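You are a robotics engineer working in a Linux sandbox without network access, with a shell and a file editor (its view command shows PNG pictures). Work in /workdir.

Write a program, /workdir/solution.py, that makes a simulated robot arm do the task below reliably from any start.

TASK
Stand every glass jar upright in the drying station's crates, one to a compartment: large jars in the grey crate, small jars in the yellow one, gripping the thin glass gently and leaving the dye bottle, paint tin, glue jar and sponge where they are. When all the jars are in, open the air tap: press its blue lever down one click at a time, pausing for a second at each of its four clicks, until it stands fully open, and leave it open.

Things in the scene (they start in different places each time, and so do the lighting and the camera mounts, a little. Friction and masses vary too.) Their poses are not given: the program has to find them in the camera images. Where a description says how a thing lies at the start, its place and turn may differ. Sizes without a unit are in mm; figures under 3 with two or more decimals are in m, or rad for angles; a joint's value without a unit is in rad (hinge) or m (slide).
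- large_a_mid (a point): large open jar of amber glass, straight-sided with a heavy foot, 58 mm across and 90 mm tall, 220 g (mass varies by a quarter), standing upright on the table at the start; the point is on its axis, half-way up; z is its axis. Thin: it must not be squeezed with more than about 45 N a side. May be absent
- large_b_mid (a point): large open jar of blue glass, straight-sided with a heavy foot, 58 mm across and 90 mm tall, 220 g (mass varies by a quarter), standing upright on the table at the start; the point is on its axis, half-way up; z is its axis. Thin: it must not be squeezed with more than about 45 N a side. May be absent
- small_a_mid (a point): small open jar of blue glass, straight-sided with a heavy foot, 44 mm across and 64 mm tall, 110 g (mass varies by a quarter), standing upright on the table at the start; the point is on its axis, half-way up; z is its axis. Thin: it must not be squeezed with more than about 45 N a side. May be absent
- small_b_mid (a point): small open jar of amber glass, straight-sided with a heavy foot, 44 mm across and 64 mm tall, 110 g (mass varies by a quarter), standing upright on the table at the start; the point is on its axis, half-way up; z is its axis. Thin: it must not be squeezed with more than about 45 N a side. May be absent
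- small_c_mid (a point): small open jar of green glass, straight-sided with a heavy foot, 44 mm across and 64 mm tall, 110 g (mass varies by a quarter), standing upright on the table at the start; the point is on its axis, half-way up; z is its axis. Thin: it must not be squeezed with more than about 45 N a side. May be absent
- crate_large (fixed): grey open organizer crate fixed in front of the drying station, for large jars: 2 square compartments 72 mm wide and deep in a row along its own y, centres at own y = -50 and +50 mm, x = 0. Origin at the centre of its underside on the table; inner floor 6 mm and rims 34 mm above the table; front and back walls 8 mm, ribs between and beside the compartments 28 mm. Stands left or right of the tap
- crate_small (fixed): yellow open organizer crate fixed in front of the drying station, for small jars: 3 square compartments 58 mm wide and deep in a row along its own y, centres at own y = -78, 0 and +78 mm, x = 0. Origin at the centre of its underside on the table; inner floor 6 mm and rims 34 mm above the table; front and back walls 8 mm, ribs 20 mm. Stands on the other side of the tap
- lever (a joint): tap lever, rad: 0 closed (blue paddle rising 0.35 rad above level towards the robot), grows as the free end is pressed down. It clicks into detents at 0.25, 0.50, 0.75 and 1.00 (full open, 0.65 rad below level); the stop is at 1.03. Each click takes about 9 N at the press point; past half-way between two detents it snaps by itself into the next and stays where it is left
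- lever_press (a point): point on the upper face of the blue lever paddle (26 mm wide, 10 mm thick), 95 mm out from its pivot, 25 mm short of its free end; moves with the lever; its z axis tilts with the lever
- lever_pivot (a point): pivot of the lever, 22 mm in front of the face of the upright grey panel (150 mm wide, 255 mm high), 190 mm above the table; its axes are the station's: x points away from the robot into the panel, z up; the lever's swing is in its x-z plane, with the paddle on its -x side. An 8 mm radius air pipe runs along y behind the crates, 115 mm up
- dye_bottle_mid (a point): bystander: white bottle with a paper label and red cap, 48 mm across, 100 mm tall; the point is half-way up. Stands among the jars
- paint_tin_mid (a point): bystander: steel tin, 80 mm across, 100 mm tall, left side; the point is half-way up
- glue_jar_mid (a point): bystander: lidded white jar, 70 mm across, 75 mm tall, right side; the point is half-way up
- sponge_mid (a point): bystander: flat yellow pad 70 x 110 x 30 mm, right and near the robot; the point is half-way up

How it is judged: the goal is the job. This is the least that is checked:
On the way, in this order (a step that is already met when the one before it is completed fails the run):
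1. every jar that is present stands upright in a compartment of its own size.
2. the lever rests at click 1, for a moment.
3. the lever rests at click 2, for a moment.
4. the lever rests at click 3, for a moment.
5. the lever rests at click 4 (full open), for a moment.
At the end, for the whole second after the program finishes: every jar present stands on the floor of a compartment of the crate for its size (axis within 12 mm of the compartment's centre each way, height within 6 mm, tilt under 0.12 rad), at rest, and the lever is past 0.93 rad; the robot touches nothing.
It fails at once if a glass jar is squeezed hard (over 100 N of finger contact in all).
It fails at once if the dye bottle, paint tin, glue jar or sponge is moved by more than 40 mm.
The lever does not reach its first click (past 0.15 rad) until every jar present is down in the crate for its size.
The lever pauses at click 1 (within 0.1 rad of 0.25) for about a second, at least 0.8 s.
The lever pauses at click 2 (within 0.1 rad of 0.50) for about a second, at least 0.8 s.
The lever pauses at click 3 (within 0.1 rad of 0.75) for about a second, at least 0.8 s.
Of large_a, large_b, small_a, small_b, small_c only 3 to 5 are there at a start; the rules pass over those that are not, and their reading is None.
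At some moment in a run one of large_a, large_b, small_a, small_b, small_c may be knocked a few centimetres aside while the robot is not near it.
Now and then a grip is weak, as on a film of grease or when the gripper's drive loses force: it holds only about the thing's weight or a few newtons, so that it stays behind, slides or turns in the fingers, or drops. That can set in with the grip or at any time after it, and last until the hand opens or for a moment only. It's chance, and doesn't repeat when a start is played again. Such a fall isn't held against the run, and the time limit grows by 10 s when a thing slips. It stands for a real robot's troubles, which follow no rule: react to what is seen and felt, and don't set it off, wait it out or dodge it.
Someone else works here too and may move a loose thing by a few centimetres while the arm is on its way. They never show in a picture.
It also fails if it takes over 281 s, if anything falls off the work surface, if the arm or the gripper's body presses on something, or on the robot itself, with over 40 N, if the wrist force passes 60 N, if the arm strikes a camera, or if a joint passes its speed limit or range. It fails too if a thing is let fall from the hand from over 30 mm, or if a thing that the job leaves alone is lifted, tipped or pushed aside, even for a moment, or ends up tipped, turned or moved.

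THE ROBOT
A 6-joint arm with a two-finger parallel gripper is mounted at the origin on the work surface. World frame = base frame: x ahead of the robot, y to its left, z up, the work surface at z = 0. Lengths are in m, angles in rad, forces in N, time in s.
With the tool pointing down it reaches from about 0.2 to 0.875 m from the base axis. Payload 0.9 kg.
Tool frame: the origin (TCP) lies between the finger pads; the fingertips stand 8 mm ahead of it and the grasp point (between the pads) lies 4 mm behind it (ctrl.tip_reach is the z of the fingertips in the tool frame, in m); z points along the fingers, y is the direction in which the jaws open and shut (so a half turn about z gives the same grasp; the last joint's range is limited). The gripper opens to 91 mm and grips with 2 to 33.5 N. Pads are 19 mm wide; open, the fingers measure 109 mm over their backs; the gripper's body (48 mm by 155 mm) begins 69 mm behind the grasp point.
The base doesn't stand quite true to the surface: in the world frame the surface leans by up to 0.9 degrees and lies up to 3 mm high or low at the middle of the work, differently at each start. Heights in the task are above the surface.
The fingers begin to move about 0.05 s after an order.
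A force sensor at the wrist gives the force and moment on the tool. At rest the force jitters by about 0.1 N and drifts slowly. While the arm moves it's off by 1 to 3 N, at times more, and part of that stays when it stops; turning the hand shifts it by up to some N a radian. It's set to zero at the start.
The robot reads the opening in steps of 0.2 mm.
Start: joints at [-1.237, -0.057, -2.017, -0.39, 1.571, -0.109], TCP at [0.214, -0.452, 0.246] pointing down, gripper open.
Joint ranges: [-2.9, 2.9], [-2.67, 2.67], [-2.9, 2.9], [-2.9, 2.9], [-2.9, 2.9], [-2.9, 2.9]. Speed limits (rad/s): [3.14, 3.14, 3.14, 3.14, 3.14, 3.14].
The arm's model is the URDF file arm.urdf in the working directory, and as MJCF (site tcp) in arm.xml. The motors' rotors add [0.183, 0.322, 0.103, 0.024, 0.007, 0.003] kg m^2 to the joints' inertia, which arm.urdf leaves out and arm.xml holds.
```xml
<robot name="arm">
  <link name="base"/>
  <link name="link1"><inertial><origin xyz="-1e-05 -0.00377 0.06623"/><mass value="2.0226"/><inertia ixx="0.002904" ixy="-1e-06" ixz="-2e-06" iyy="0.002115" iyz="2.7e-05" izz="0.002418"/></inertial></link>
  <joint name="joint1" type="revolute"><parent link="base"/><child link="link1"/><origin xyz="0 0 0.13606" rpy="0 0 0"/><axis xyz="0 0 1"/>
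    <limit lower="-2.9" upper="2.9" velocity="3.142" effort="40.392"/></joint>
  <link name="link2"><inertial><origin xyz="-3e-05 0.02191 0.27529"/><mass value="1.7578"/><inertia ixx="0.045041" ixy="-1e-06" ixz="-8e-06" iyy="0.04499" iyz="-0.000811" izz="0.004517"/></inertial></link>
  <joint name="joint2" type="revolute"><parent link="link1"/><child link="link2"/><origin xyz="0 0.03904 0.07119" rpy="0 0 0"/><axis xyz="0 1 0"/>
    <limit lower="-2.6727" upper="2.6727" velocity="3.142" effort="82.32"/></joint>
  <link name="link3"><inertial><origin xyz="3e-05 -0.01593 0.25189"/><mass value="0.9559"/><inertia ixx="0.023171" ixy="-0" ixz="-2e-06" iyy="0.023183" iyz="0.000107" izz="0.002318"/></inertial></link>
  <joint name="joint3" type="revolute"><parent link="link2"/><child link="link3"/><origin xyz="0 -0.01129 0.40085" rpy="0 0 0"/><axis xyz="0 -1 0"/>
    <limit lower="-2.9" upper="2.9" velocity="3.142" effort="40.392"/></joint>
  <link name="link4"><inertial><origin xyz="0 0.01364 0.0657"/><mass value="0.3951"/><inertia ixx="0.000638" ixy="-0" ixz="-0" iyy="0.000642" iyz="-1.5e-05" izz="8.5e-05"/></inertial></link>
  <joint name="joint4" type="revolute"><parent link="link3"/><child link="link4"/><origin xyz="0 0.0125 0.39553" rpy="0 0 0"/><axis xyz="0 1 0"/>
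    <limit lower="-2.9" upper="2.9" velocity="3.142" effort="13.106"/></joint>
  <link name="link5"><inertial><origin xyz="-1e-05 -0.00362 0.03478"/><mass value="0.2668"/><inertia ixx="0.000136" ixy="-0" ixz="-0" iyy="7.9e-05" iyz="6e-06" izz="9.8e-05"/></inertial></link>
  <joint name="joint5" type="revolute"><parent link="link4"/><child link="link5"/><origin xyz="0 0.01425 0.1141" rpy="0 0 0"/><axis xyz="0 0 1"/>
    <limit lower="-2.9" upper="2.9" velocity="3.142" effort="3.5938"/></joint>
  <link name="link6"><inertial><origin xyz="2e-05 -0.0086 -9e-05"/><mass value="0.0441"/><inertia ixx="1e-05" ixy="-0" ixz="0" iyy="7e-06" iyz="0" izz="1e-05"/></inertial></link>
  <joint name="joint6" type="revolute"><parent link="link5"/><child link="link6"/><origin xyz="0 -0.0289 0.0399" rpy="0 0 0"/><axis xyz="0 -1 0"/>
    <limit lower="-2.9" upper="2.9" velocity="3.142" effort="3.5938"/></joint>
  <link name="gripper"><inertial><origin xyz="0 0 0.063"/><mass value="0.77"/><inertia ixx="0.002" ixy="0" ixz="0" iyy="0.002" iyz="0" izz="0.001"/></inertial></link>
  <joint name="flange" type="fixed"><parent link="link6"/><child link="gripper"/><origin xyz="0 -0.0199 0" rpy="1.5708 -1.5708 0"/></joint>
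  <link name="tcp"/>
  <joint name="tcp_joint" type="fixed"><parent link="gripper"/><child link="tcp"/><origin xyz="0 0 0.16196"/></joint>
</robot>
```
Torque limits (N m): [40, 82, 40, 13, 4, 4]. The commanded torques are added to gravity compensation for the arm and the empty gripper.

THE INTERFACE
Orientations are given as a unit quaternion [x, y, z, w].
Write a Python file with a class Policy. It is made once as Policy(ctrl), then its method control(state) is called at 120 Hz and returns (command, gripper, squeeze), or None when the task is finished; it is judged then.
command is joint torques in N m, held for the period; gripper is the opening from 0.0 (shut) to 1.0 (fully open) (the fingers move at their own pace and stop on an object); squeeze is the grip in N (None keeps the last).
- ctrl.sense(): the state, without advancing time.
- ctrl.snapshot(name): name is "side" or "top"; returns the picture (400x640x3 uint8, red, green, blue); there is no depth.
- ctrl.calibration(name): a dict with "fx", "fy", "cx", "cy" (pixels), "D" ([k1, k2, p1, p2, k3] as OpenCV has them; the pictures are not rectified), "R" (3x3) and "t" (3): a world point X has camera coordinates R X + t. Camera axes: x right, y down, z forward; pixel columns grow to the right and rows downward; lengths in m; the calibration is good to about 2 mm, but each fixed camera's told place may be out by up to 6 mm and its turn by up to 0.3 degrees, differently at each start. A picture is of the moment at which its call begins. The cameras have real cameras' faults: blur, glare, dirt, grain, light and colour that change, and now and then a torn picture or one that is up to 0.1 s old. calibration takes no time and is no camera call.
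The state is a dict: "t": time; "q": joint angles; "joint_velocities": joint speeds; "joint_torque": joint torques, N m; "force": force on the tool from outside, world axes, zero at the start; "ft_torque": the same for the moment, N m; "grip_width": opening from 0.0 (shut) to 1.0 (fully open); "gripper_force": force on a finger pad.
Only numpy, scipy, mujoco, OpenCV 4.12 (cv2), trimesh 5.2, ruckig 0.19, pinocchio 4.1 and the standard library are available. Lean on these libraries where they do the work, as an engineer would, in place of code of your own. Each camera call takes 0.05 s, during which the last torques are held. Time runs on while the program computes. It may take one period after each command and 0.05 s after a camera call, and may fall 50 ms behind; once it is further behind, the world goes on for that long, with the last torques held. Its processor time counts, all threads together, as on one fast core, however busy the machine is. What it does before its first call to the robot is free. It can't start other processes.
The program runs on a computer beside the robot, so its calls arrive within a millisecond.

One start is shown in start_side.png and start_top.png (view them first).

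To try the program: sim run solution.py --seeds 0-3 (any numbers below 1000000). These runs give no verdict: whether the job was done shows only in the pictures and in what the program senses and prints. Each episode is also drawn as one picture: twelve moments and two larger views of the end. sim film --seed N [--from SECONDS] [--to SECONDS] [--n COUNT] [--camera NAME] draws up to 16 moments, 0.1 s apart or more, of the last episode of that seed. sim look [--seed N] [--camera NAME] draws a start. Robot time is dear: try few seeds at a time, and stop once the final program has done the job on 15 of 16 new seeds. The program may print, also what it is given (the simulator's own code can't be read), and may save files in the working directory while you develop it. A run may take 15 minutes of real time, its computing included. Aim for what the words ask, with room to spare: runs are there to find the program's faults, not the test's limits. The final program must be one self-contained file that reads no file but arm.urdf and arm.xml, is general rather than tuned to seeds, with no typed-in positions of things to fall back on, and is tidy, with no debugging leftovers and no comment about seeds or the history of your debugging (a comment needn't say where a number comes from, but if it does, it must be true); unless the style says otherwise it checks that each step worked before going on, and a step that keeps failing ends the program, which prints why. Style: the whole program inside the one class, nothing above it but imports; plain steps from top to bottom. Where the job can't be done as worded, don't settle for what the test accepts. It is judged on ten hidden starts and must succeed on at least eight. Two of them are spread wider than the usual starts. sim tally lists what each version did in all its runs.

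View /workdir/start_side.png

View /workdir/start_top.png

```bash
cd /workdir; ls -la; cat arm.xml; sim --help; nproc; python -V
```

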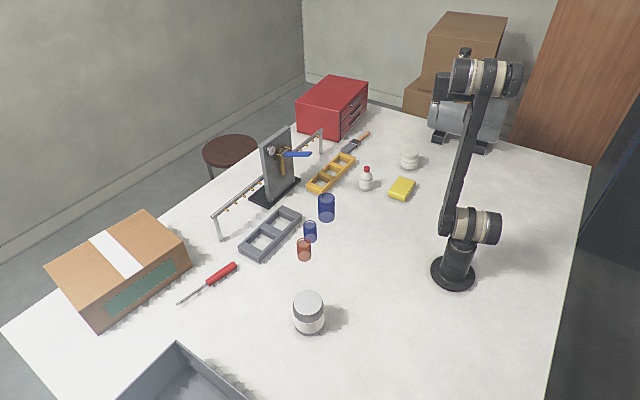

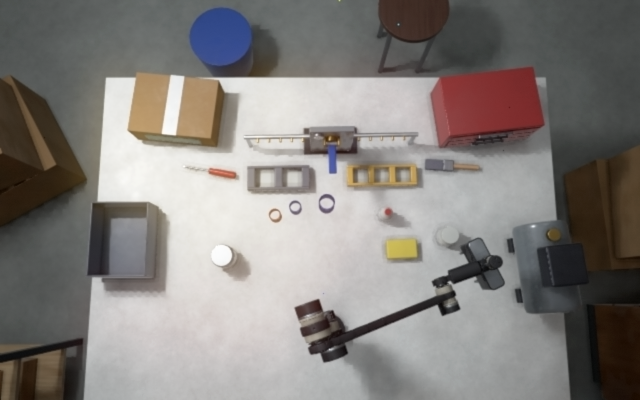

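```text
total 632
drwxr-xr-x  3 agent agent   4096 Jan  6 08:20 .
drwxr-xr-x 23 root  root    4096 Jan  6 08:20 ..
-rw-r--r--  1 agent agent   3027 Jan  1  1970 arm.urdf
-rw-r--r--  1 agent agent   2070 Jan  1  1970 arm.xml
drwxr-xr-x  2 agent agent   4096 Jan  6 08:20 pics
-rw-r--r--  1 agent agent 371205 Jan  1  1970 start_side.png
-rw-r--r--  1 agent agent 253788 Jan  1  1970 start_top.png
<mujoco model="arm">
  <compiler angle="radian" eulerseq="XYZ"/>
  <worldbody>
    <body name="link1" pos="0 0 0.13606" euler="0 0 0">
      <joint name="joint1" axis="0 0 1" range="-2.9 2.9" armature="0.183"/>
      <inertial pos="-1e-05 -0.00377 0.06623" mass="2.0226" fullinertia="0.002904 0.002115 0.002418 -1e-06 -2e-06 2.7e-05"/>
      <body name="link2" pos="0 0.03904 0.07119" euler="0 0 0">
        <joint name="joint2" axis="0 1 0" range="-2.6727 2.6727" armature="0.322"/>
        <inertial pos="-3e-05 0.02191 0.27529" mass="1.7578" fullinertia="0.045041 0.04499 0.004517 -1e-06 -8e-06 -0.000811"/>
        <body name="link3" pos="0 -0.01129 0.40085" euler="0 0 0">
          <joint name="joint3" axis="0 -1 0" range="-2.9 2.9" armature="0.103"/>
          <inertial pos="3e-05 -0.01593 0.25189" mass="0.9559" fullinertia="0.023171 0.023183 0.002318 -0 -2e-06 0.000107"/>
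          <body name="link4" pos="0 0.0125 0.39553" euler="0 0 0">
            <joint name="joint4" axis="0 1 0" range="-2.9 2.9" armature="0.0243"/>
            <inertial pos="0 0.01364 0.0657" mass="0.3951" fullinertia="0.000638 0.000642 8.5e-05 -0 -0 -1.5e-05"/>
            <body name="link5" pos="0 0.01425 0.1141" euler="0 0 0">
              <joint name="joint5" axis="0 0 1" range="-2.9 2.9" armature="0.00705"/>
              <inertial pos="-1e-05 -0.00362 0.03478" mass="0.2668" fullinertia="0.000136 7.9e-05 9.8e-05 -0 -0 6e-06"/>
              <body name="link6" pos="0 -0.0289 0.0399" euler="0 0 0">
                <joint name="joint6" axis="0 -1 0" range="-2.9 2.9" armature="0.00328"/>
                <inertial pos="2e-05 -0.0086 -9e-05" mass="0.0441" fullinertia="1e-05 7e-06 1e-05 -0 0 0"/>
                <body name="gripper" pos="0 -0.0199 0" euler="1.5708 -1.5708 0">
                  <inertial pos="0 0 0.063" mass="0.77" diaginertia="0.002 0.002 0.001"/>
                  <site name="tcp" pos="0 0 0.16196"/>
                </body>
              </body>
            </body>
          </body>
        </body>
      </body>
    </body>
  </worldbody>
</mujoco>usage: sim [-h] {run,look,film,tally} ...

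positional arguments:
  {run,look,film,tally}

options:
  -h, --help            show this help message and exit
4
Python 3.13.15
```

```bash
cd /workdir; sim run --help; sim look --help; sim film --help; sim tally; ls pics
mkdir -p data; cat > grab.py <<'E'
import numpy as np, pickle, time, os
class Policy:
    def __init__(s,c):
        s.c=c; s.n=0
    def control(s,st):
        c=s.c
        d={'cal':{n:c.calibration(n) for n in('side','top')},'st':st,'side':[],'top':[]}
        for i in range(4):
            for n in('side','top'): d[n].append(c.snapshot(n))
        print(d['cal'],st,c.sense(),c.tip_reach,[a for a in dir(c) if a[0]!='_'])
        pickle.dump(d,open('data/g_%d.pkl'%time.time_ns(),'wb'))
        return None
E
time sim run grab.py --seeds 0; ls data pics
```

```text
usage: sim run [-h] [--seeds SEEDS] [--film] program

positional arguments:
  program

options:
  -h, --help     show this help message and exit
  --seeds SEEDS
  --film
usage: sim look [-h] [--seed SEED] [--camera CAMERA]

options:
  -h, --help       show this help message and exit
  --seed SEED
  --camera CAMERA
usage: sim film [-h] [--seed SEED] [--from START] [--to STOP] [--n N]
                [--camera CAMERA]

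options:
  -h, --help       show this help message and exit
  --seed SEED
  --from START
  --to STOP
  --n N
  --camera CAMERA
no runs yet
seed 0: ran (1.7 s)
  peaks (forces smoothed over 0.04 s; joint_speed as a share of its limit): {'wrist_N': 0.42, 'joint_speed': 0.02}
  printed:
    {'side': {'fx': 366.18, 'fy': 366.23, 'cx': 321.49, 'cy': 195.12, 'D': array([-0.03299,  0.0374 ,  0.00034, -0.00014, -0.01302]), 'R': array([[-0.79955346, -0.60052234,  0.00933754],
           [-0.39206877,  0.51010852, -0.76555299],
           [ 0.45496851, -0.61576149, -0.64330509]]), 't': array([0.38283424, 0.28139239, 1.07555377])}, 'top': {'fx': 534.63, 'fy': 534.63, 'cx': 319.5, 'cy': 199.5, 'D': array([0., 0., 0., 0., 0.]), 'R': array([[-0.00730893, -0.99994161, -0.00795939],
           [-0.9857298 ,  0.00854325, -0.16811832],
           [ 0.1681765 ,  0.00661704, -0.98573469]]), 't': array([0.02830066, 0.47998129, 1.88480251])}} {'t': 0.0, 'q': array([-1.23589535, -0.05493178, -2.01994926, -0.3869096 ,  1.57231761,
           -0.10924181]), 'joint_velocities': array([ 1.44598579e-03, -8.32012299e-04, -2.93452031e-03, -1.20003730e-03,
           -2.40283480e-03, -9.57831749e-05]), 'joint_torque': array([-2.31189914e-02, -8.31372288e+00,  9.41016045e+00, -1.98382511e+00,
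           -3.84432681e-03,  5.20093674e-03]), 'force': array([0., 0., 0.]), 'ft_torque': array([-8.95985228e-05, -1.26067984e-03,  7.62598346e-04]), 'gripper_force': 0.0, 'grip_width': 1.0002193463478835} {'t': 0.4, 'q': array([-1.23589754, -0.05492709, -2.01998627, -0.38690082,  1.57235705,
           -0.10921097]), 'joint_velocities': array([ 0.00142792, -0.00123796, -0.00263362,  0.00017656, -0.00181568,
            0.00157762]), 'joint_torque': array([-4.33230193e-02, -8.47662698e+00,  9.39447729e+00, -1.88273624e+00,
           -6.74639227e-03,  2.21166371e-02]), 'force': array([-0.04918499,  0.05318211, -0.04637485]), 'ft_torque': array([ 0.01402964, -0.01355088,  0.00264375]), 'gripper_force': 0.0, 'grip_width': 1.0002193463478835} 0.008 ['IKError', 'calibration', 'sense', 'snapshot', 'tip_reach']
1 run
data:
g_1799223735390119904.pkl

pics:

real	0m4.089s
user	0m0.023s
sys	0m0.003s
```

```bash
cd /workdir; sed -i '/print(/d' grab.py; sim run grab.py --seeds 1-23 | grep -c ran; ls data pics; sim look --seed 1; ls pics
cat > v.py <<'E'
import pickle,glob,cv2,numpy as np
D=[pickle.load(open(f,'rb')) for f in sorted(glob.glob('data/g_*.pkl'))]
for i,d in enumerate(D):
    print(i,[(np.round(-c['R'].T@c['t'],3),round(c['fx'])) for c in d['cal'].values()])
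for k in range(0,len(D),6):
    rows=[]
    for d in D[k:k+6]:
        a=cv2.resize(d['top'][0][100:300,170:490],None,fx=2,fy=2,interpolation=cv2.INTER_CUBIC)
        b=cv2.resize(d['side'][0][110:330,170:490],(582,400),interpolation=cv2.INTER_CUBIC)
        rows.append(np.hstack([a,b]))
    cv2.imwrite(f'm{k//6}.png',np.hstack([np.vstack(rows[:3]),np.vstack(rows[3:])])[...,::-1])
E
python v.py
```

```text
23
data:
g_1799223735390119904.pkl
g_1799223750216624900.pkl
g_1799223750339715893.pkl
g_1799223750365109691.pkl
g_1799223750468216685.pkl
g_1799223754941702079.pkl
g_1799223755066082431.pkl
g_1799223755188296874.pkl
g_1799223755364549803.pkl
g_1799223759753811272.pkl
g_1799223760035528075.pkl
g_1799223760319402088.pkl
g_1799223760430687801.pkl
g_1799223764726096105.pkl
g_1799223765224039046.pkl
g_1799223765336441389.pkl
g_1799223765647487671.pkl
g_1799223769597452975.pkl
g_1799223770253669976.pkl
g_1799223770558709808.pkl
g_1799223770613236385.pkl
g_1799223773561533949.pkl
g_1799223774172567122.pkl
g_1799223774352982362.pkl

pics:
picture: /workdir/pics/look_1.png
look_1.png
0 [(array([-0.073,  0.749,  0.904]), 366), (array([0.156, 0.012, 1.939]), 535)]
1 [(array([-0.08 ,  0.765,  0.937]), 366), (array([0.145, 0.035, 1.961]), 535)]
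2 [(array([-0.107,  0.776,  0.888]), 366), (array([0.134, 0.03 , 1.957]), 535)]
3 [(array([-0.05 ,  0.746,  0.93 ]), 366), (array([0.157, 0.031, 1.966]), 535)]
4 [(array([-0.062,  0.771,  0.915]), 366), (array([0.163, 0.04 , 1.961]), 535)]
5 [(array([-0.09 ,  0.755,  0.923]), 366), (array([0.149, 0.025, 1.948]), 535)]
6 [(array([-0.063,  0.754,  0.918]), 366), (array([0.196, 0.019, 1.956]), 535)]
7 [(array([-0.098,  0.741,  0.922]), 366), (array([0.122, 0.005, 1.94 ]), 535)]
8 [(array([-0.054,  0.759,  0.935]), 366), (array([0.181, 0.049, 1.954]), 535)]
9 [(array([-0.051,  0.778,  0.918]), 366), (array([0.169, 0.048, 1.964]), 535)]
10 [(array([-0.099,  0.782,  0.918]), 366), (array([0.139, 0.059, 1.949]), 535)]
11 [(array([-0.072,  0.759,  0.928]), 366), (array([0.134, 0.04 , 1.963]), 535)]
12 [(array([-0.047,  0.77 ,  0.945]), 366), (array([0.195, 0.018, 1.972]), 535)]
13 [(array([-0.079,  0.759,  0.933]), 366), (array([0.19 , 0.028, 1.966]), 535)]
14 [(array([-0.081,  0.757,  0.93 ]), 366), (array([0.141, 0.02 , 1.959]), 535)]
15 [(array([-0.088,  0.758,  0.905]), 366), (array([0.156, 0.049, 1.953]), 535)]
16 [(array([-0.054,  0.751,  0.9  ]), 366), (array([0.154, 0.028, 1.963]), 535)]
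17 [(array([-0.081,  0.737,  0.906]), 366), (array([0.17 , 0.027, 1.948]), 535)]
18 [(array([-0.093,  0.755,  0.895]), 366), (array([0.153, 0.074, 1.962]), 535)]
19 [(array([-0.083,  0.749,  0.921]), 366), (array([0.155, 0.016, 1.954]), 535)]
20 [(array([-0.096,  0.764,  0.926]), 366), (array([0.135, 0.016, 1.959]), 535)]
21 [(array([-0.069,  0.776,  0.916]), 366), (array([0.196, 0.068, 1.952]), 535)]
22 [(array([-0.071,  0.761,  0.915]), 366), (array([0.155, 0.034, 1.935]), 535)]
23 [(array([-0.094,  0.76 ,  0.919]), 366), (array([0.151, 0.057, 1.971]), 535)]
```

View /workdir/m0.png

View /workdir/m1.png

View /workdir/m2.png

View /workdir/m3.png

View /workdir/pics/look_1.png

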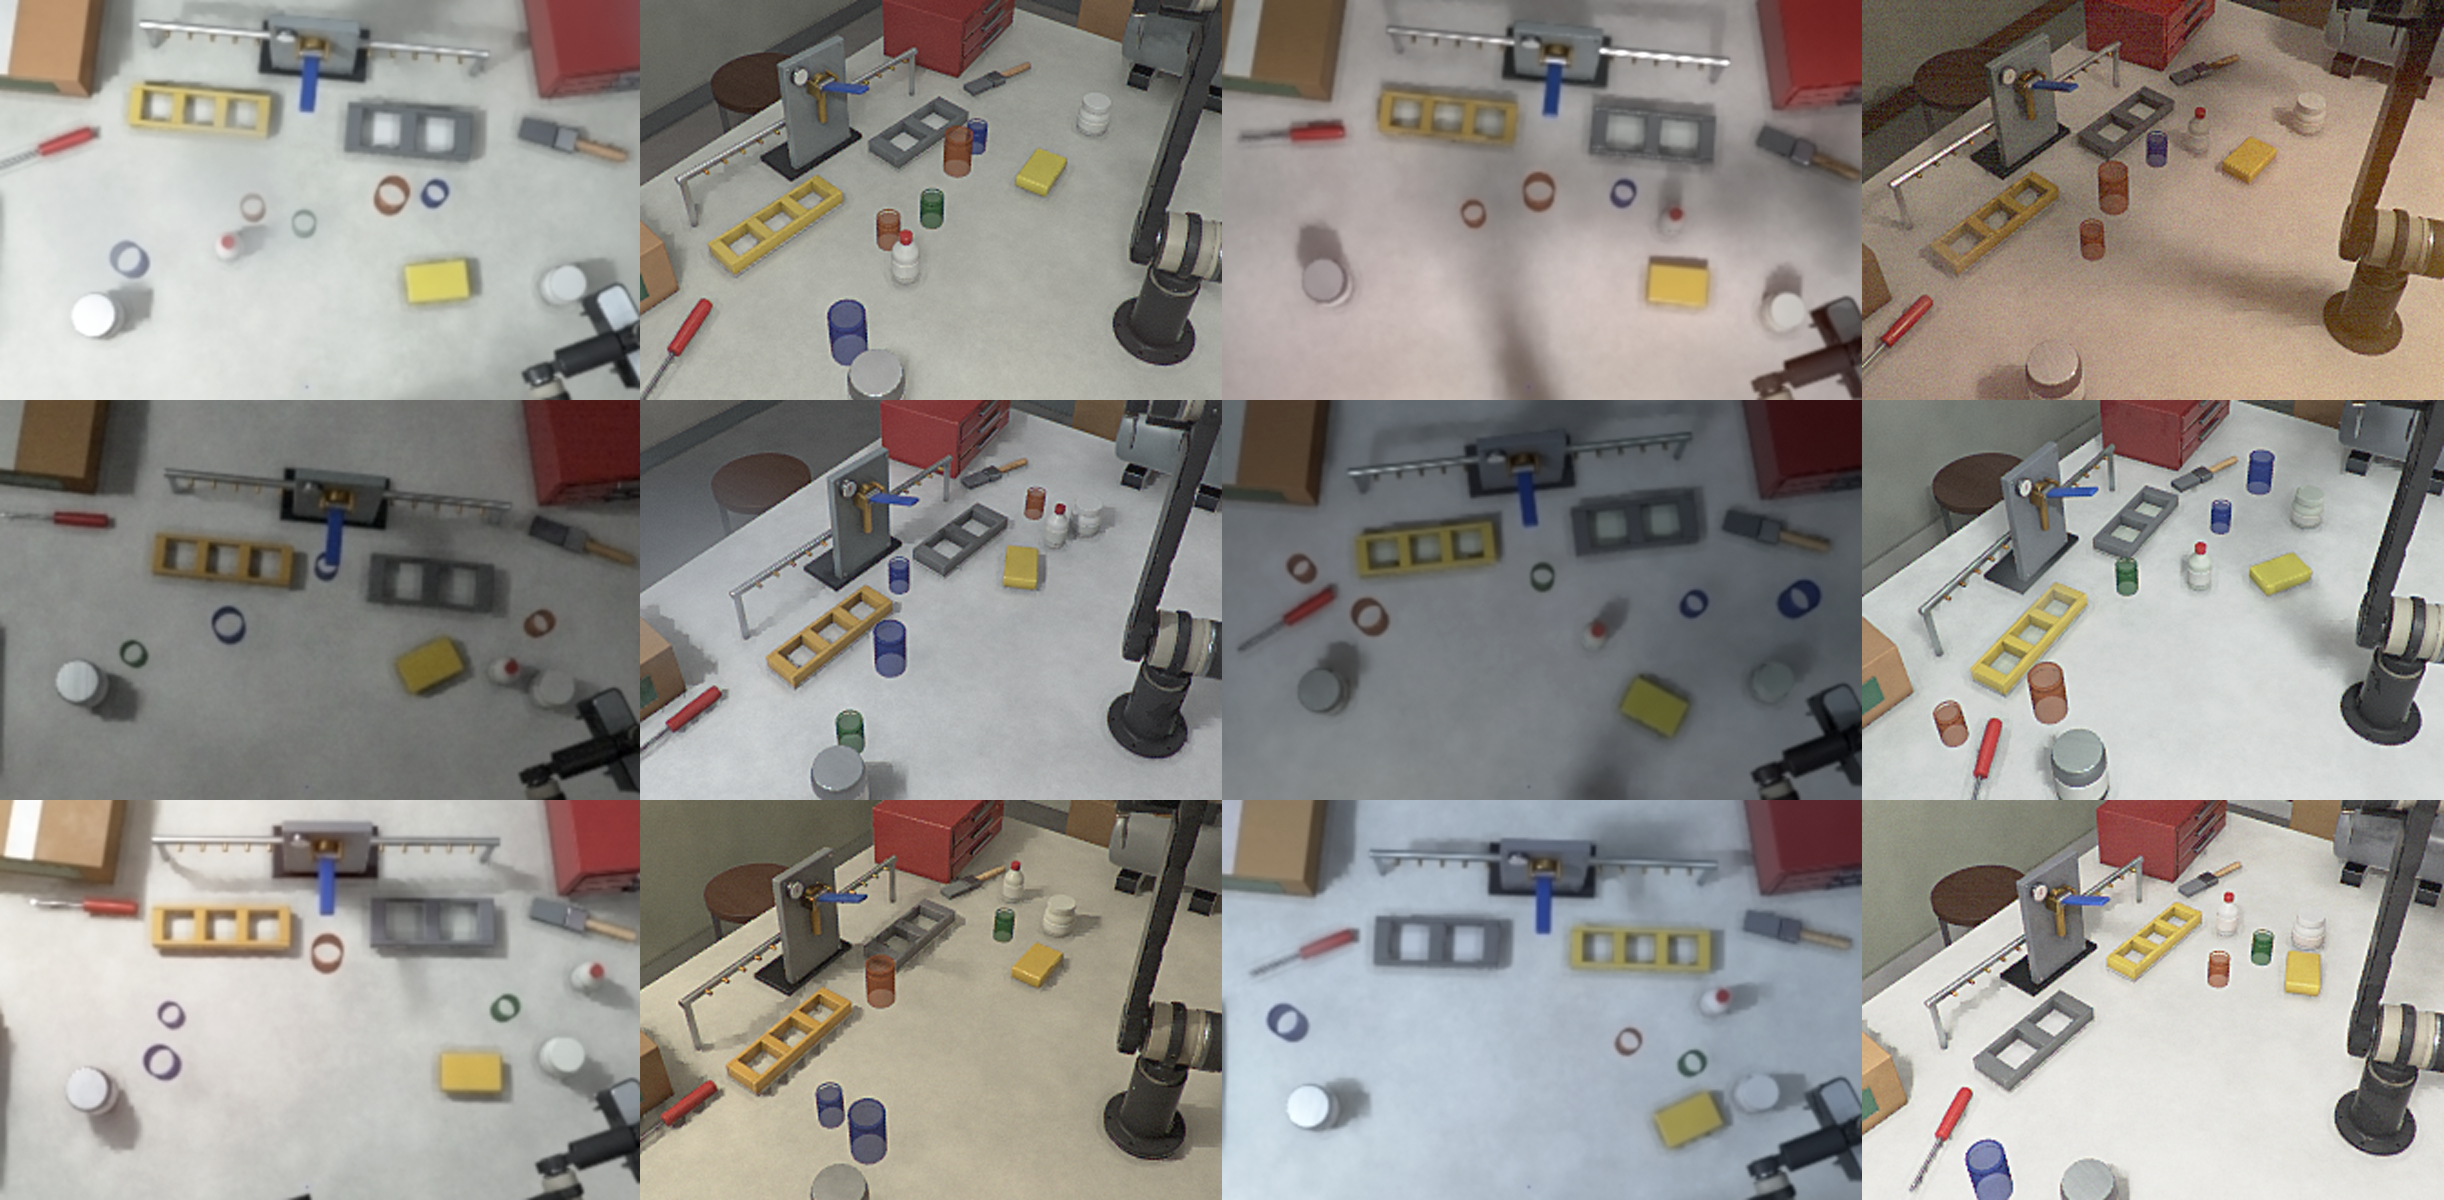

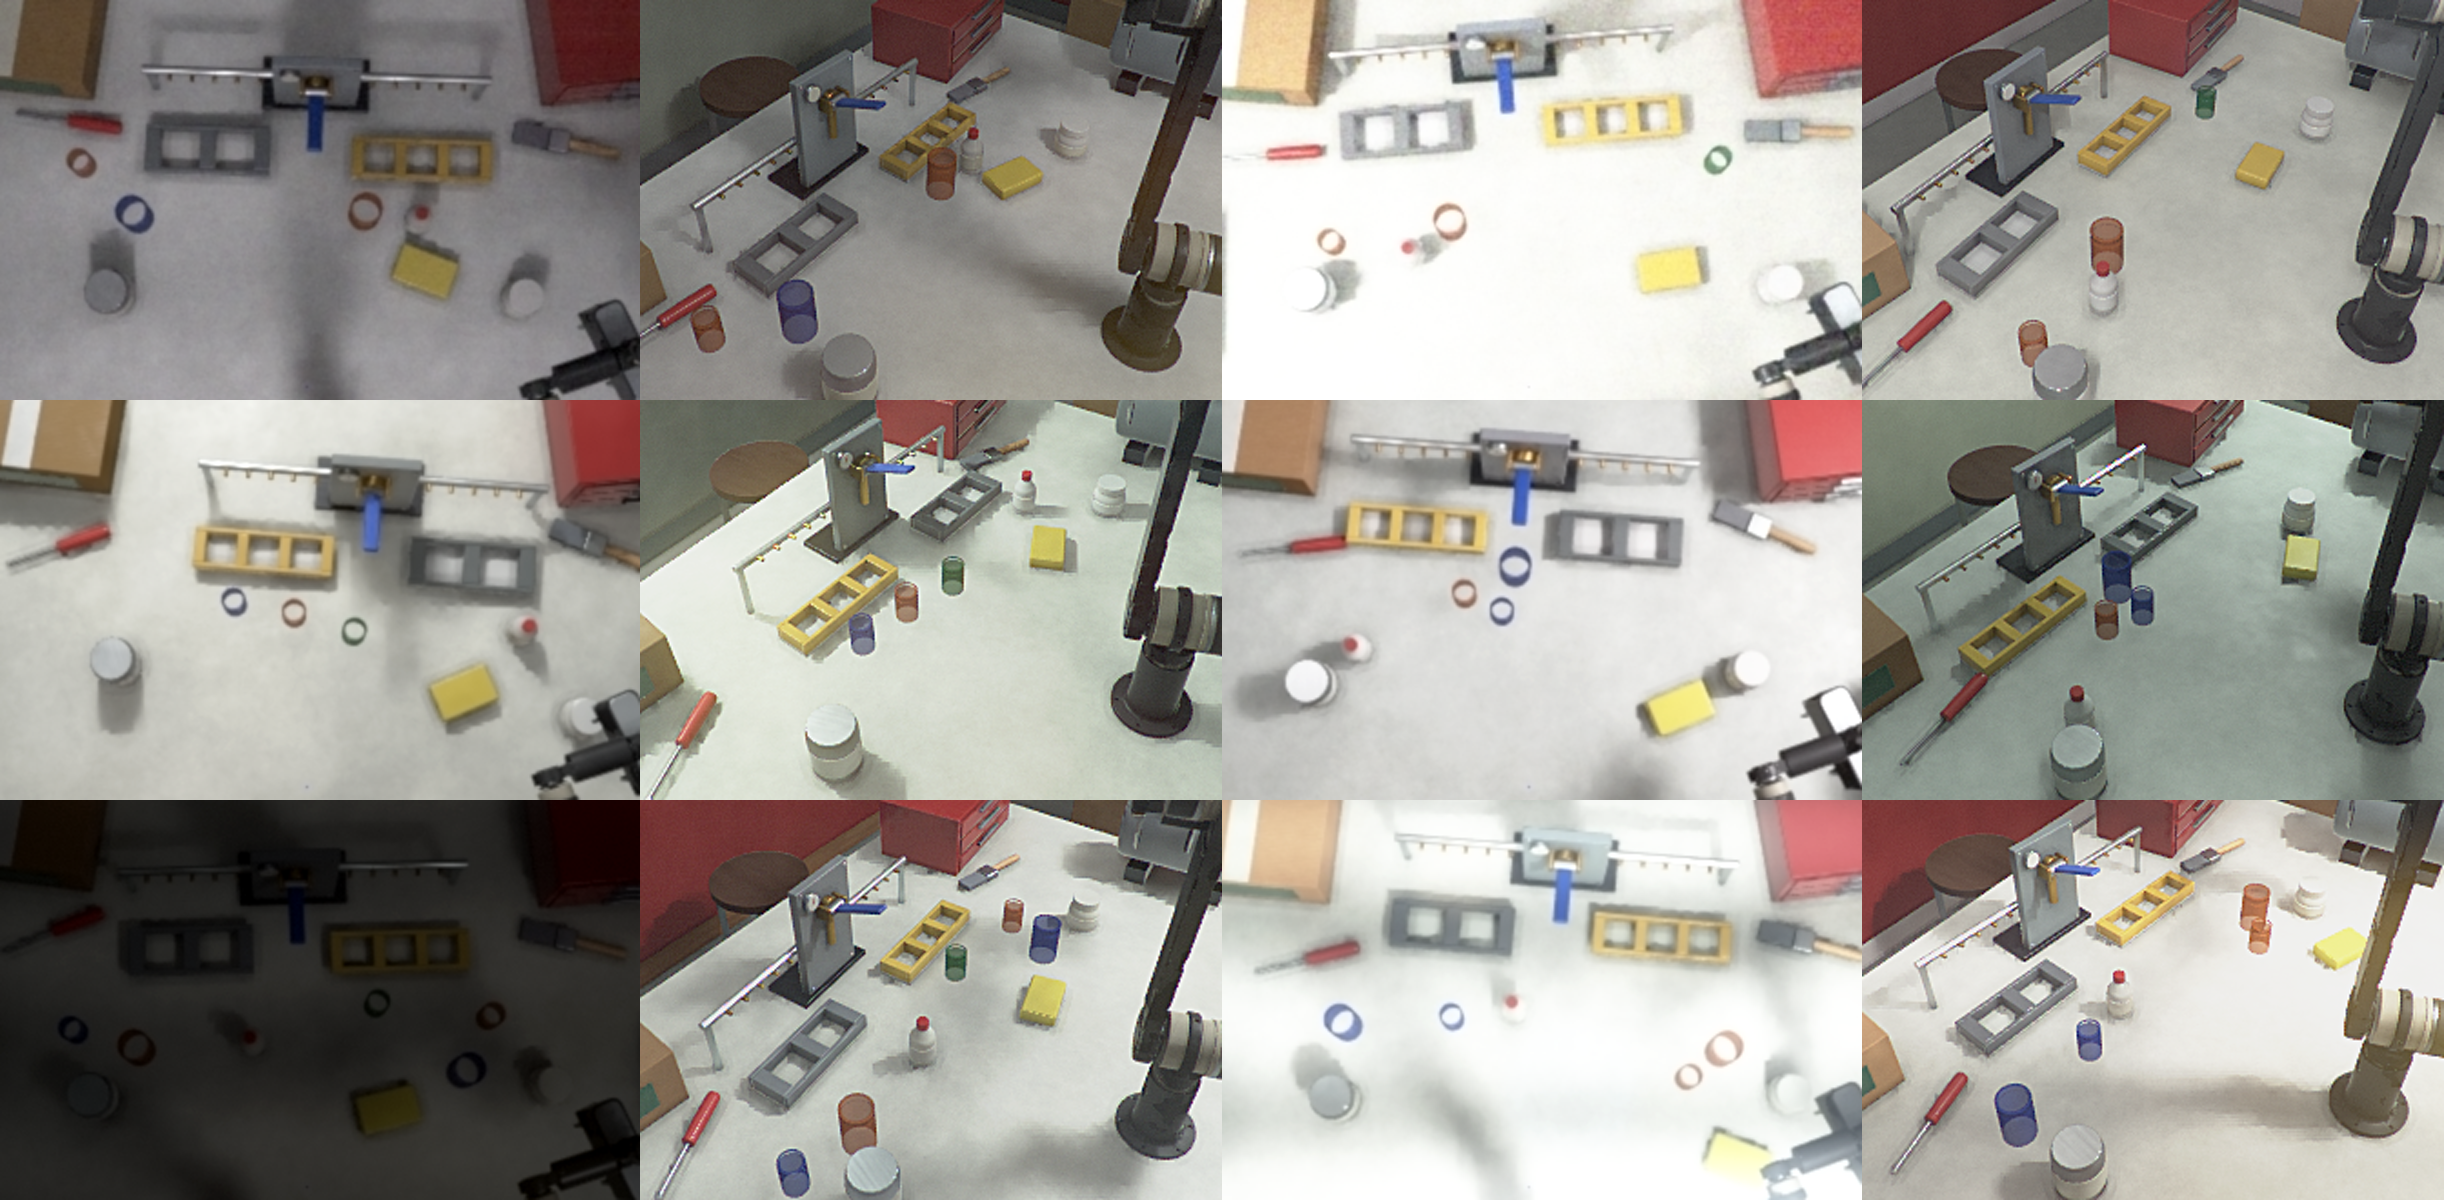

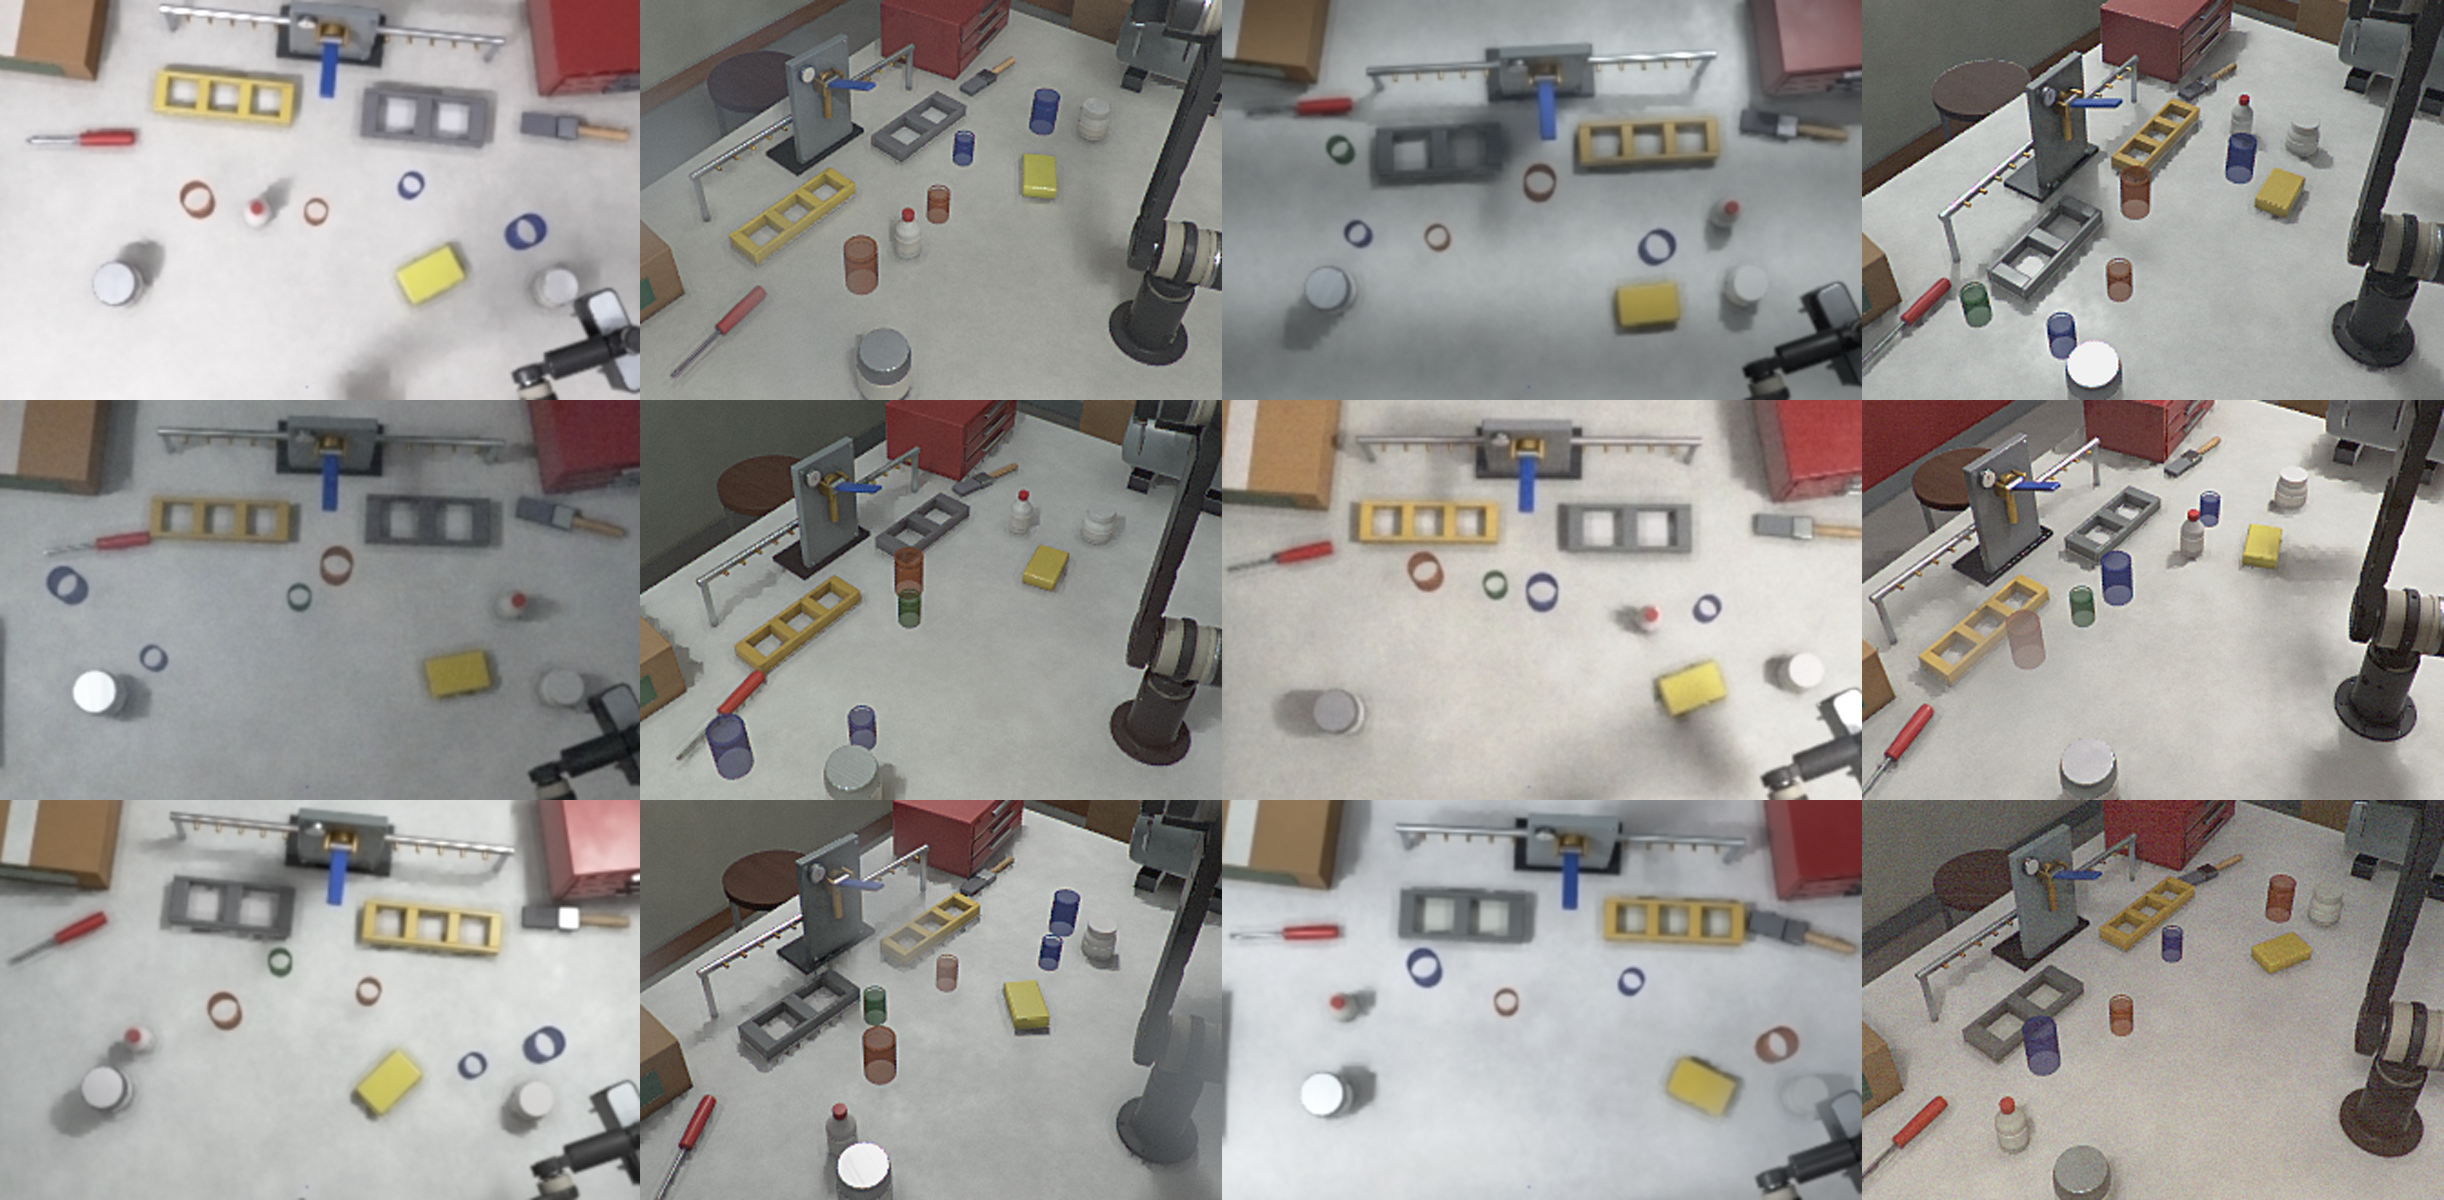

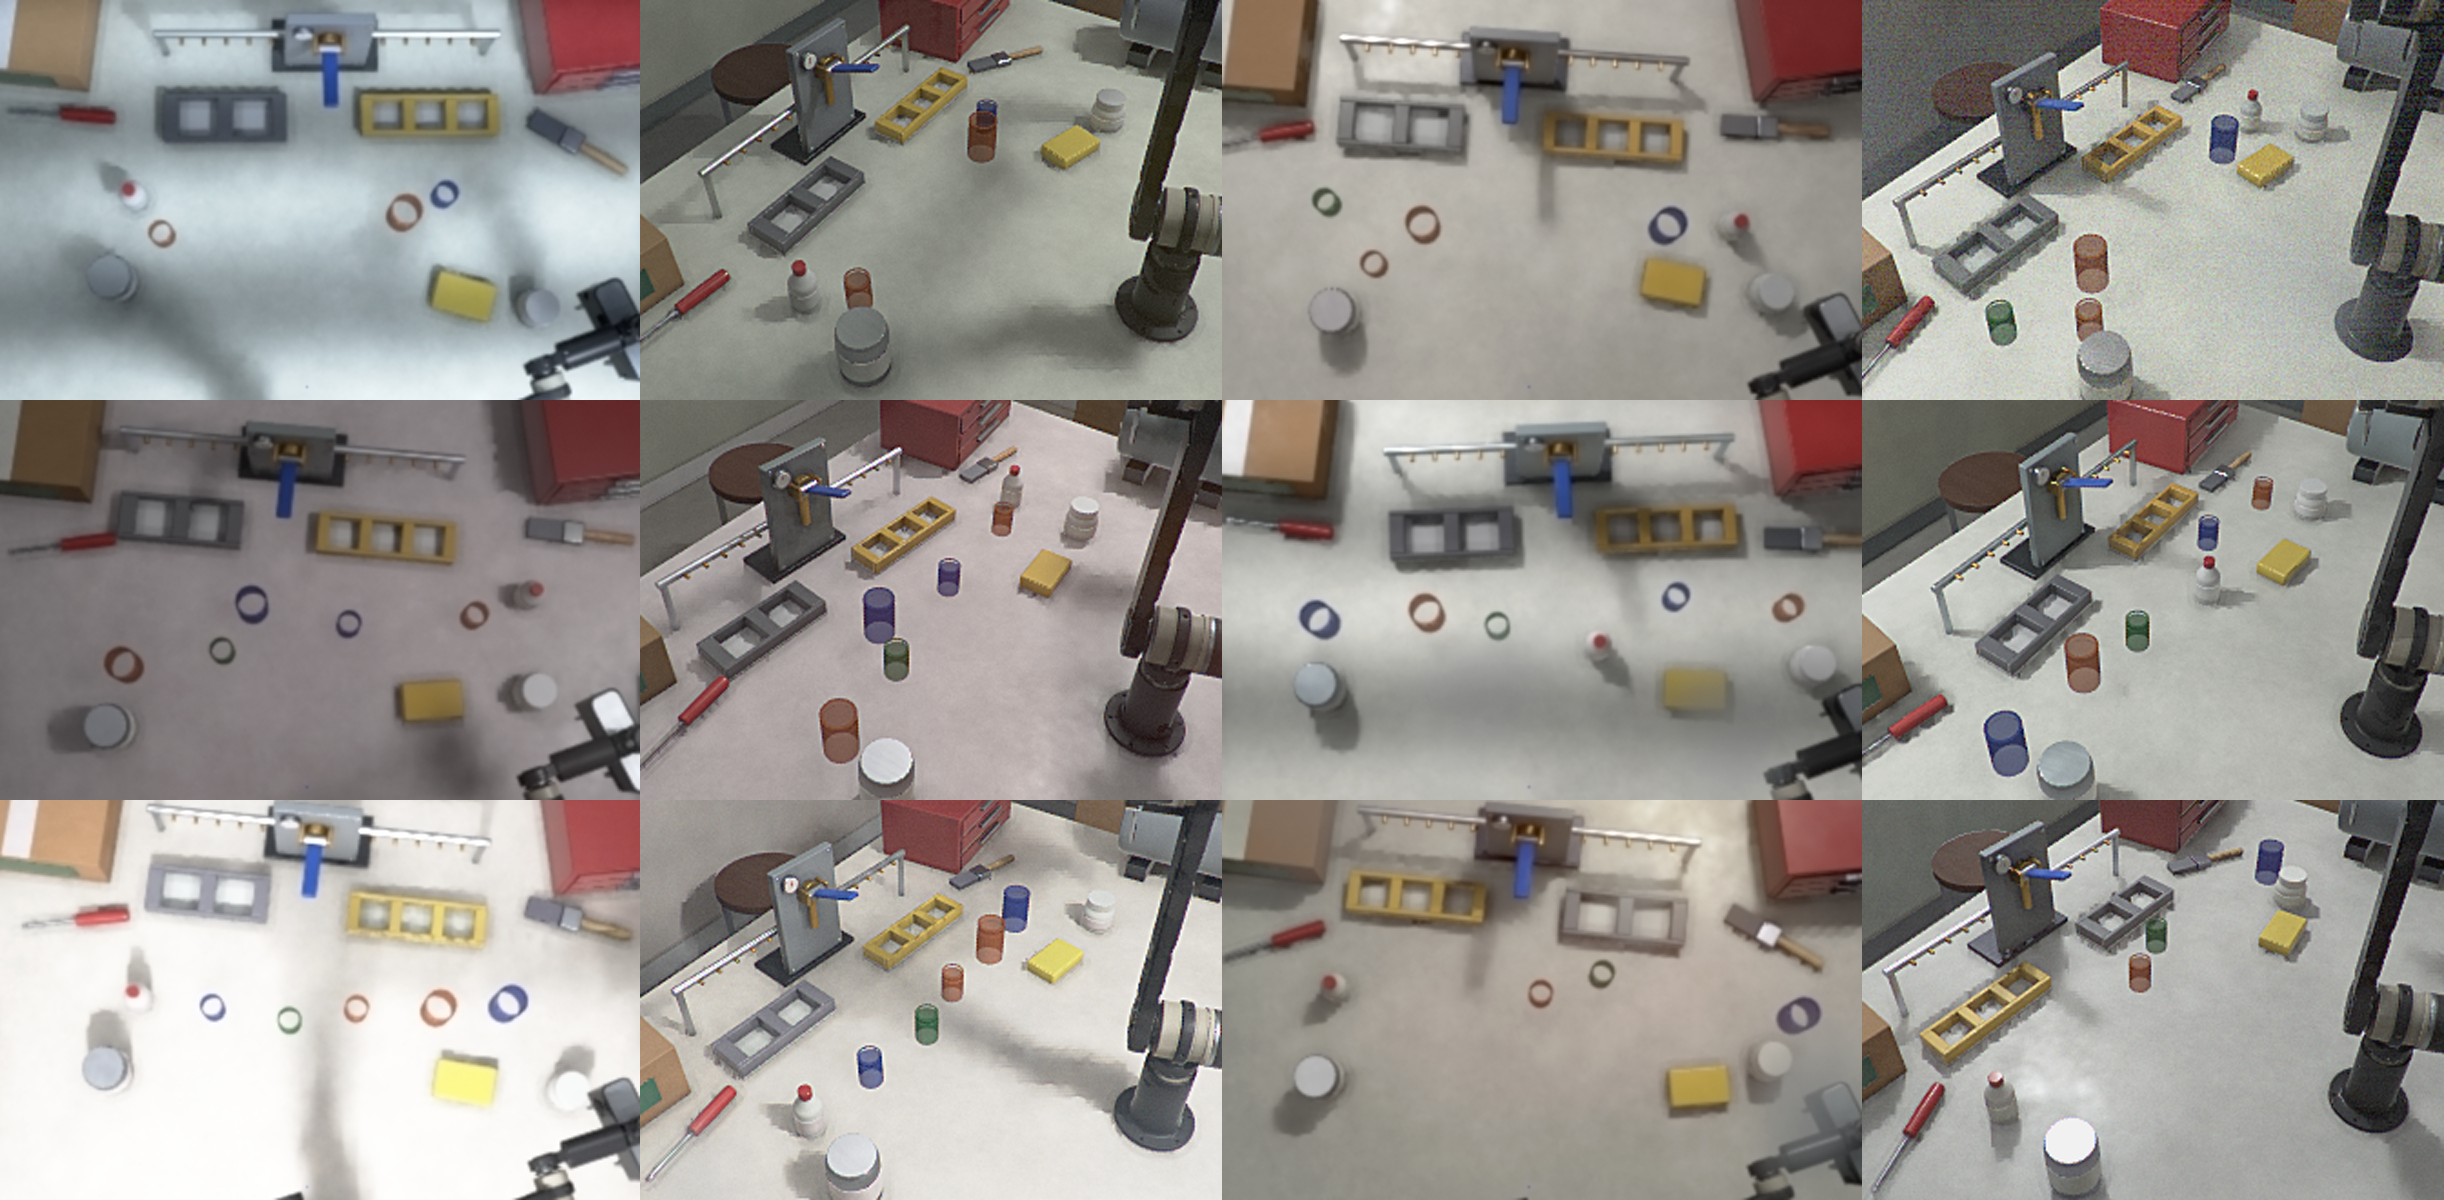

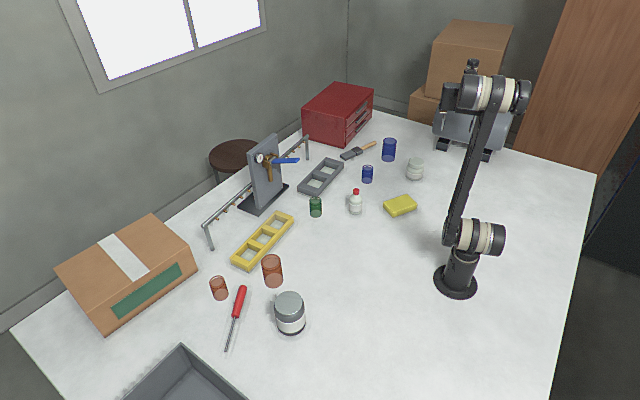

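```bash
cd /workdir; cat > exp1.py <<'E'
import numpy as np, pickle, time, mujoco
from scipy.spatial.transform import Rotation as Rot
class Policy:
    def __init__(s,c):
        s.c=c; s.m=mujoco.MjModel.from_xml_path('arm.xml'); s.m.opt.gravity[:]=0; s.d=mujoco.MjData(s.m)
        s.st=c.sense(); s.qr=s.st['q'].copy(); s.v=np.zeros(6); s.I=np.zeros(6); s.g=1.; s.log=[]; s.pics=[]
        s.gen=s.job()
    def fk(s,q):
        s.d.qpos[:]=q; mujoco.mj_kinematics(s.m,s.d); mujoco.mj_comPos(s.m,s.d)
        J=np.zeros((6,6)); mujoco.mj_jacSite(s.m,s.d,J[:3],J[3:],0)
        return s.d.site_xpos[0].copy(),s.d.site_xmat[0].reshape(3,3).copy(),J
    def ik(s,p,R,q,n=60):
        for _ in range(n):
            p0,R0,J=s.fk(q); e=np.r_[p-p0,Rot.from_matrix(R@R0.T).as_rotvec()]
            dq=np.linalg.solve(J.T@J+1e-5*np.eye(6),J.T@e); q=q+dq/max(1,abs(dq).max()/.2)
        return q
    def ori(s,yaw,tilt): return Rot.from_euler('ZY',[yaw,np.pi-tilt]).as_matrix()
    def servo(s,q,v,a):
        st=s.st; s.d.qpos[:]=st['q']; s.d.qvel[:]=v; mujoco.mj_forward(s.m,s.d)
        M=np.zeros((6,6)); mujoco.mj_fullM(s.m,s.d,M) if not hasattr(s.d,'qM') else mujoco.mj_fullM(s.m,M,s.d.qM)
        e=q-st['q']; ed=v-st['joint_velocities']
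        K=M@(625*e+45*ed)
        s.I+=M@(625*e)*5/120
        s.tau=M@a+K+s.I+s.d.qfrc_bias
        s.log.append(np.r_[st['t'],q,st['q'],st['joint_velocities'],s.tau,s.tau-M@a-s.d.qfrc_bias,st['force'],st['grip_width'],st['joint_torque']])
        return s.tau
    def movej(s,q1,T):
        q0=s.qr; n=int(T*120)
        for i in range(1,n+1):
            u=i/n; d=q1-q0
            yield s.servo(q0+d*(10*u**3-15*u**4+6*u**5),d*(30*u**2-60*u**3+30*u**4)/T,d*(60*u-180*u**2+120*u**3)/T**2)
        s.qr=q1
    def job(s):
        print(s.fk(s.qr)[:2])
        for p,yaw,tilt in [((.35,.25,.2),0,0),((.35,.25,.2),1.2,0),((.35,.25,.2),-.4,0),((.45,.1,.3),0,1.),((.42,0.,.3),0,1.4),((.45,-.25,.2),-.5,1.0),((.45,.25,.2),.5,1.0)]:
            q=s.ik(np.array(p),s.ori(yaw,tilt),s.qr); print(q.round(2))
            yield from s.movej(q,2.2)
            for g in (1,0):
                s.g=g
                yield from s.movej(q,.9)
                r={'st':s.st,'fk':s.fk(s.st['q'])[:2]}
                for n in('side','top'):
                    r[n]=[]
                    for k in range(3):
                        r[n].append(s.c.snapshot(n)); s.st=s.c.sense()
                        yield from s.movej(q,.03)
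                s.pics.append(r)
            s.g=1
        pickle.dump(dict(log=np.array(s.log),pics=s.pics,cal={n:s.c.calibration(n) for n in('side','top')}),open('data/e1.pkl','wb'))
    def control(s,st):
        s.st=st
        t=next(s.gen,None)
        return None if t is None else (t,s.g,10)
E
python -c "
import mujoco;print(mujoco.__version__, mujoco.mj_fullM.__doc__)
import matplotlib"; time sim run exp1.py --seeds 2
```

```text
3.10.0 mj_fullM(m: mujoco._structs.MjModel, d: mujoco._structs.MjData, dst: typing.Annotated[numpy.typing.NDArray[numpy.float64], "[m, n]", "flags.writeable", "flags.c_contiguous"]) -> None

Convert sparse inertia matrix into full (i.e. dense) matrix.

seed 2: stopped at 0.00 s: the program stopped with an error, or used up its computing time (0.0 s)
  peaks (forces smoothed over 0.04 s; joint_speed as a share of its limit): {'wrist_N': 0.0, 'joint_speed': 0.0}
  printed:
    Traceback (most recent call last):
      File "/workdir/exp1.py", line 52, in control
        t=next(s.gen,None)
      File "/workdir/exp1.py", line 37, in job
        yield from s.movej(q,2.2)
      File "/workdir/exp1.py", line 31, in movej
        yield s.servo(q0+d*(10*u**3-15*u**4+6*u**5),d*(30*u**2-60*u**3+30*u**4)/T,d*(60*u-180*u**2+120*u**3)/T**2)
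              ~~~~~~~^^^^^^^^^^^^^^^^^^^^^^^^^^^^^^^^^^^^^^^^^^^^^^^^^^^^^^^^^^^^^^^^^^^^^^^^^^^^^^^^^^^^^^^^^^^^^
      File "/workdir/exp1.py", line 20, in servo
        M=np.zeros((6,6)); mujoco.mj_fullM(s.m,s.d,M) if not hasattr(s.d,'qM') else mujoco.mj_fullM(s.m,M,s.d.qM)
                                                                                    ~~~~~~~~~~~~~~~^^^^^^^^^^^^^^
    TypeError: mj_fullM(): incompatible function arguments. The following argument types are supported:
        1. (m: mujoco._structs.MjModel, d: mujoco._structs.MjData, dst: typing.Annotated[numpy.typing.NDArray[numpy.float64], "[m, n]", "flags.writeable", "flags.c_contiguous"]) -> None
    
    Invoked with: <mujoco._structs.MjModel object at 0x7f958d9f39f0>, array([[0., 0., 0., 0., 0., 0.],
           [0., 0., 0., 0., 0., 0.],
           [0., 0., 0., 0., 0., 0.],
           [0., 0., 0., 0., 0., 0.],
           [0., 0., 0., 0., 0., 0.],
           [0., 0., 0., 0., 0., 0.]]), array([ 5.96973397e-01,  1.04398076e+00, -4.87664780e-02,  6.23583102e-01,
           -3.36800132e-01, -1.82189935e-02,  6.37029132e-02, -1.22620604e-01,
            8.23685498e-02,  4.94257468e-03,  1.88479267e-02, -4.00006251e-05,
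            1.35103956e-04, -1.28630293e-04,  4.40169574e-02,  4.28700037e-03,
            1.54130894e-07,  2.92875908e-06, -2.83170114e-06,  3.08041125e-06,
           -1.00498506e-03])
    (array([ 0.21498166, -0.44997581,  0.24368902]), array([[ 4.29759867e-01, -9.02943138e-01,  3.82428049e-04],
           [-9.02916417e-01, -4.29743809e-01,  7.88689600e-03],
           [-6.95707253e-03, -3.73477194e-03, -9.99968825e-01]]))
    [ 0.49 -0.19 -2.26 -0.5   1.57  3.63]
1 run
Traceback (most recent call last):
  File "<string>", line 3, in <module>
    import matplotlib
ModuleNotFoundError: No module named 'matplotlib'

real	0m0.432s
user	0m0.013s
sys	0m0.016s
```

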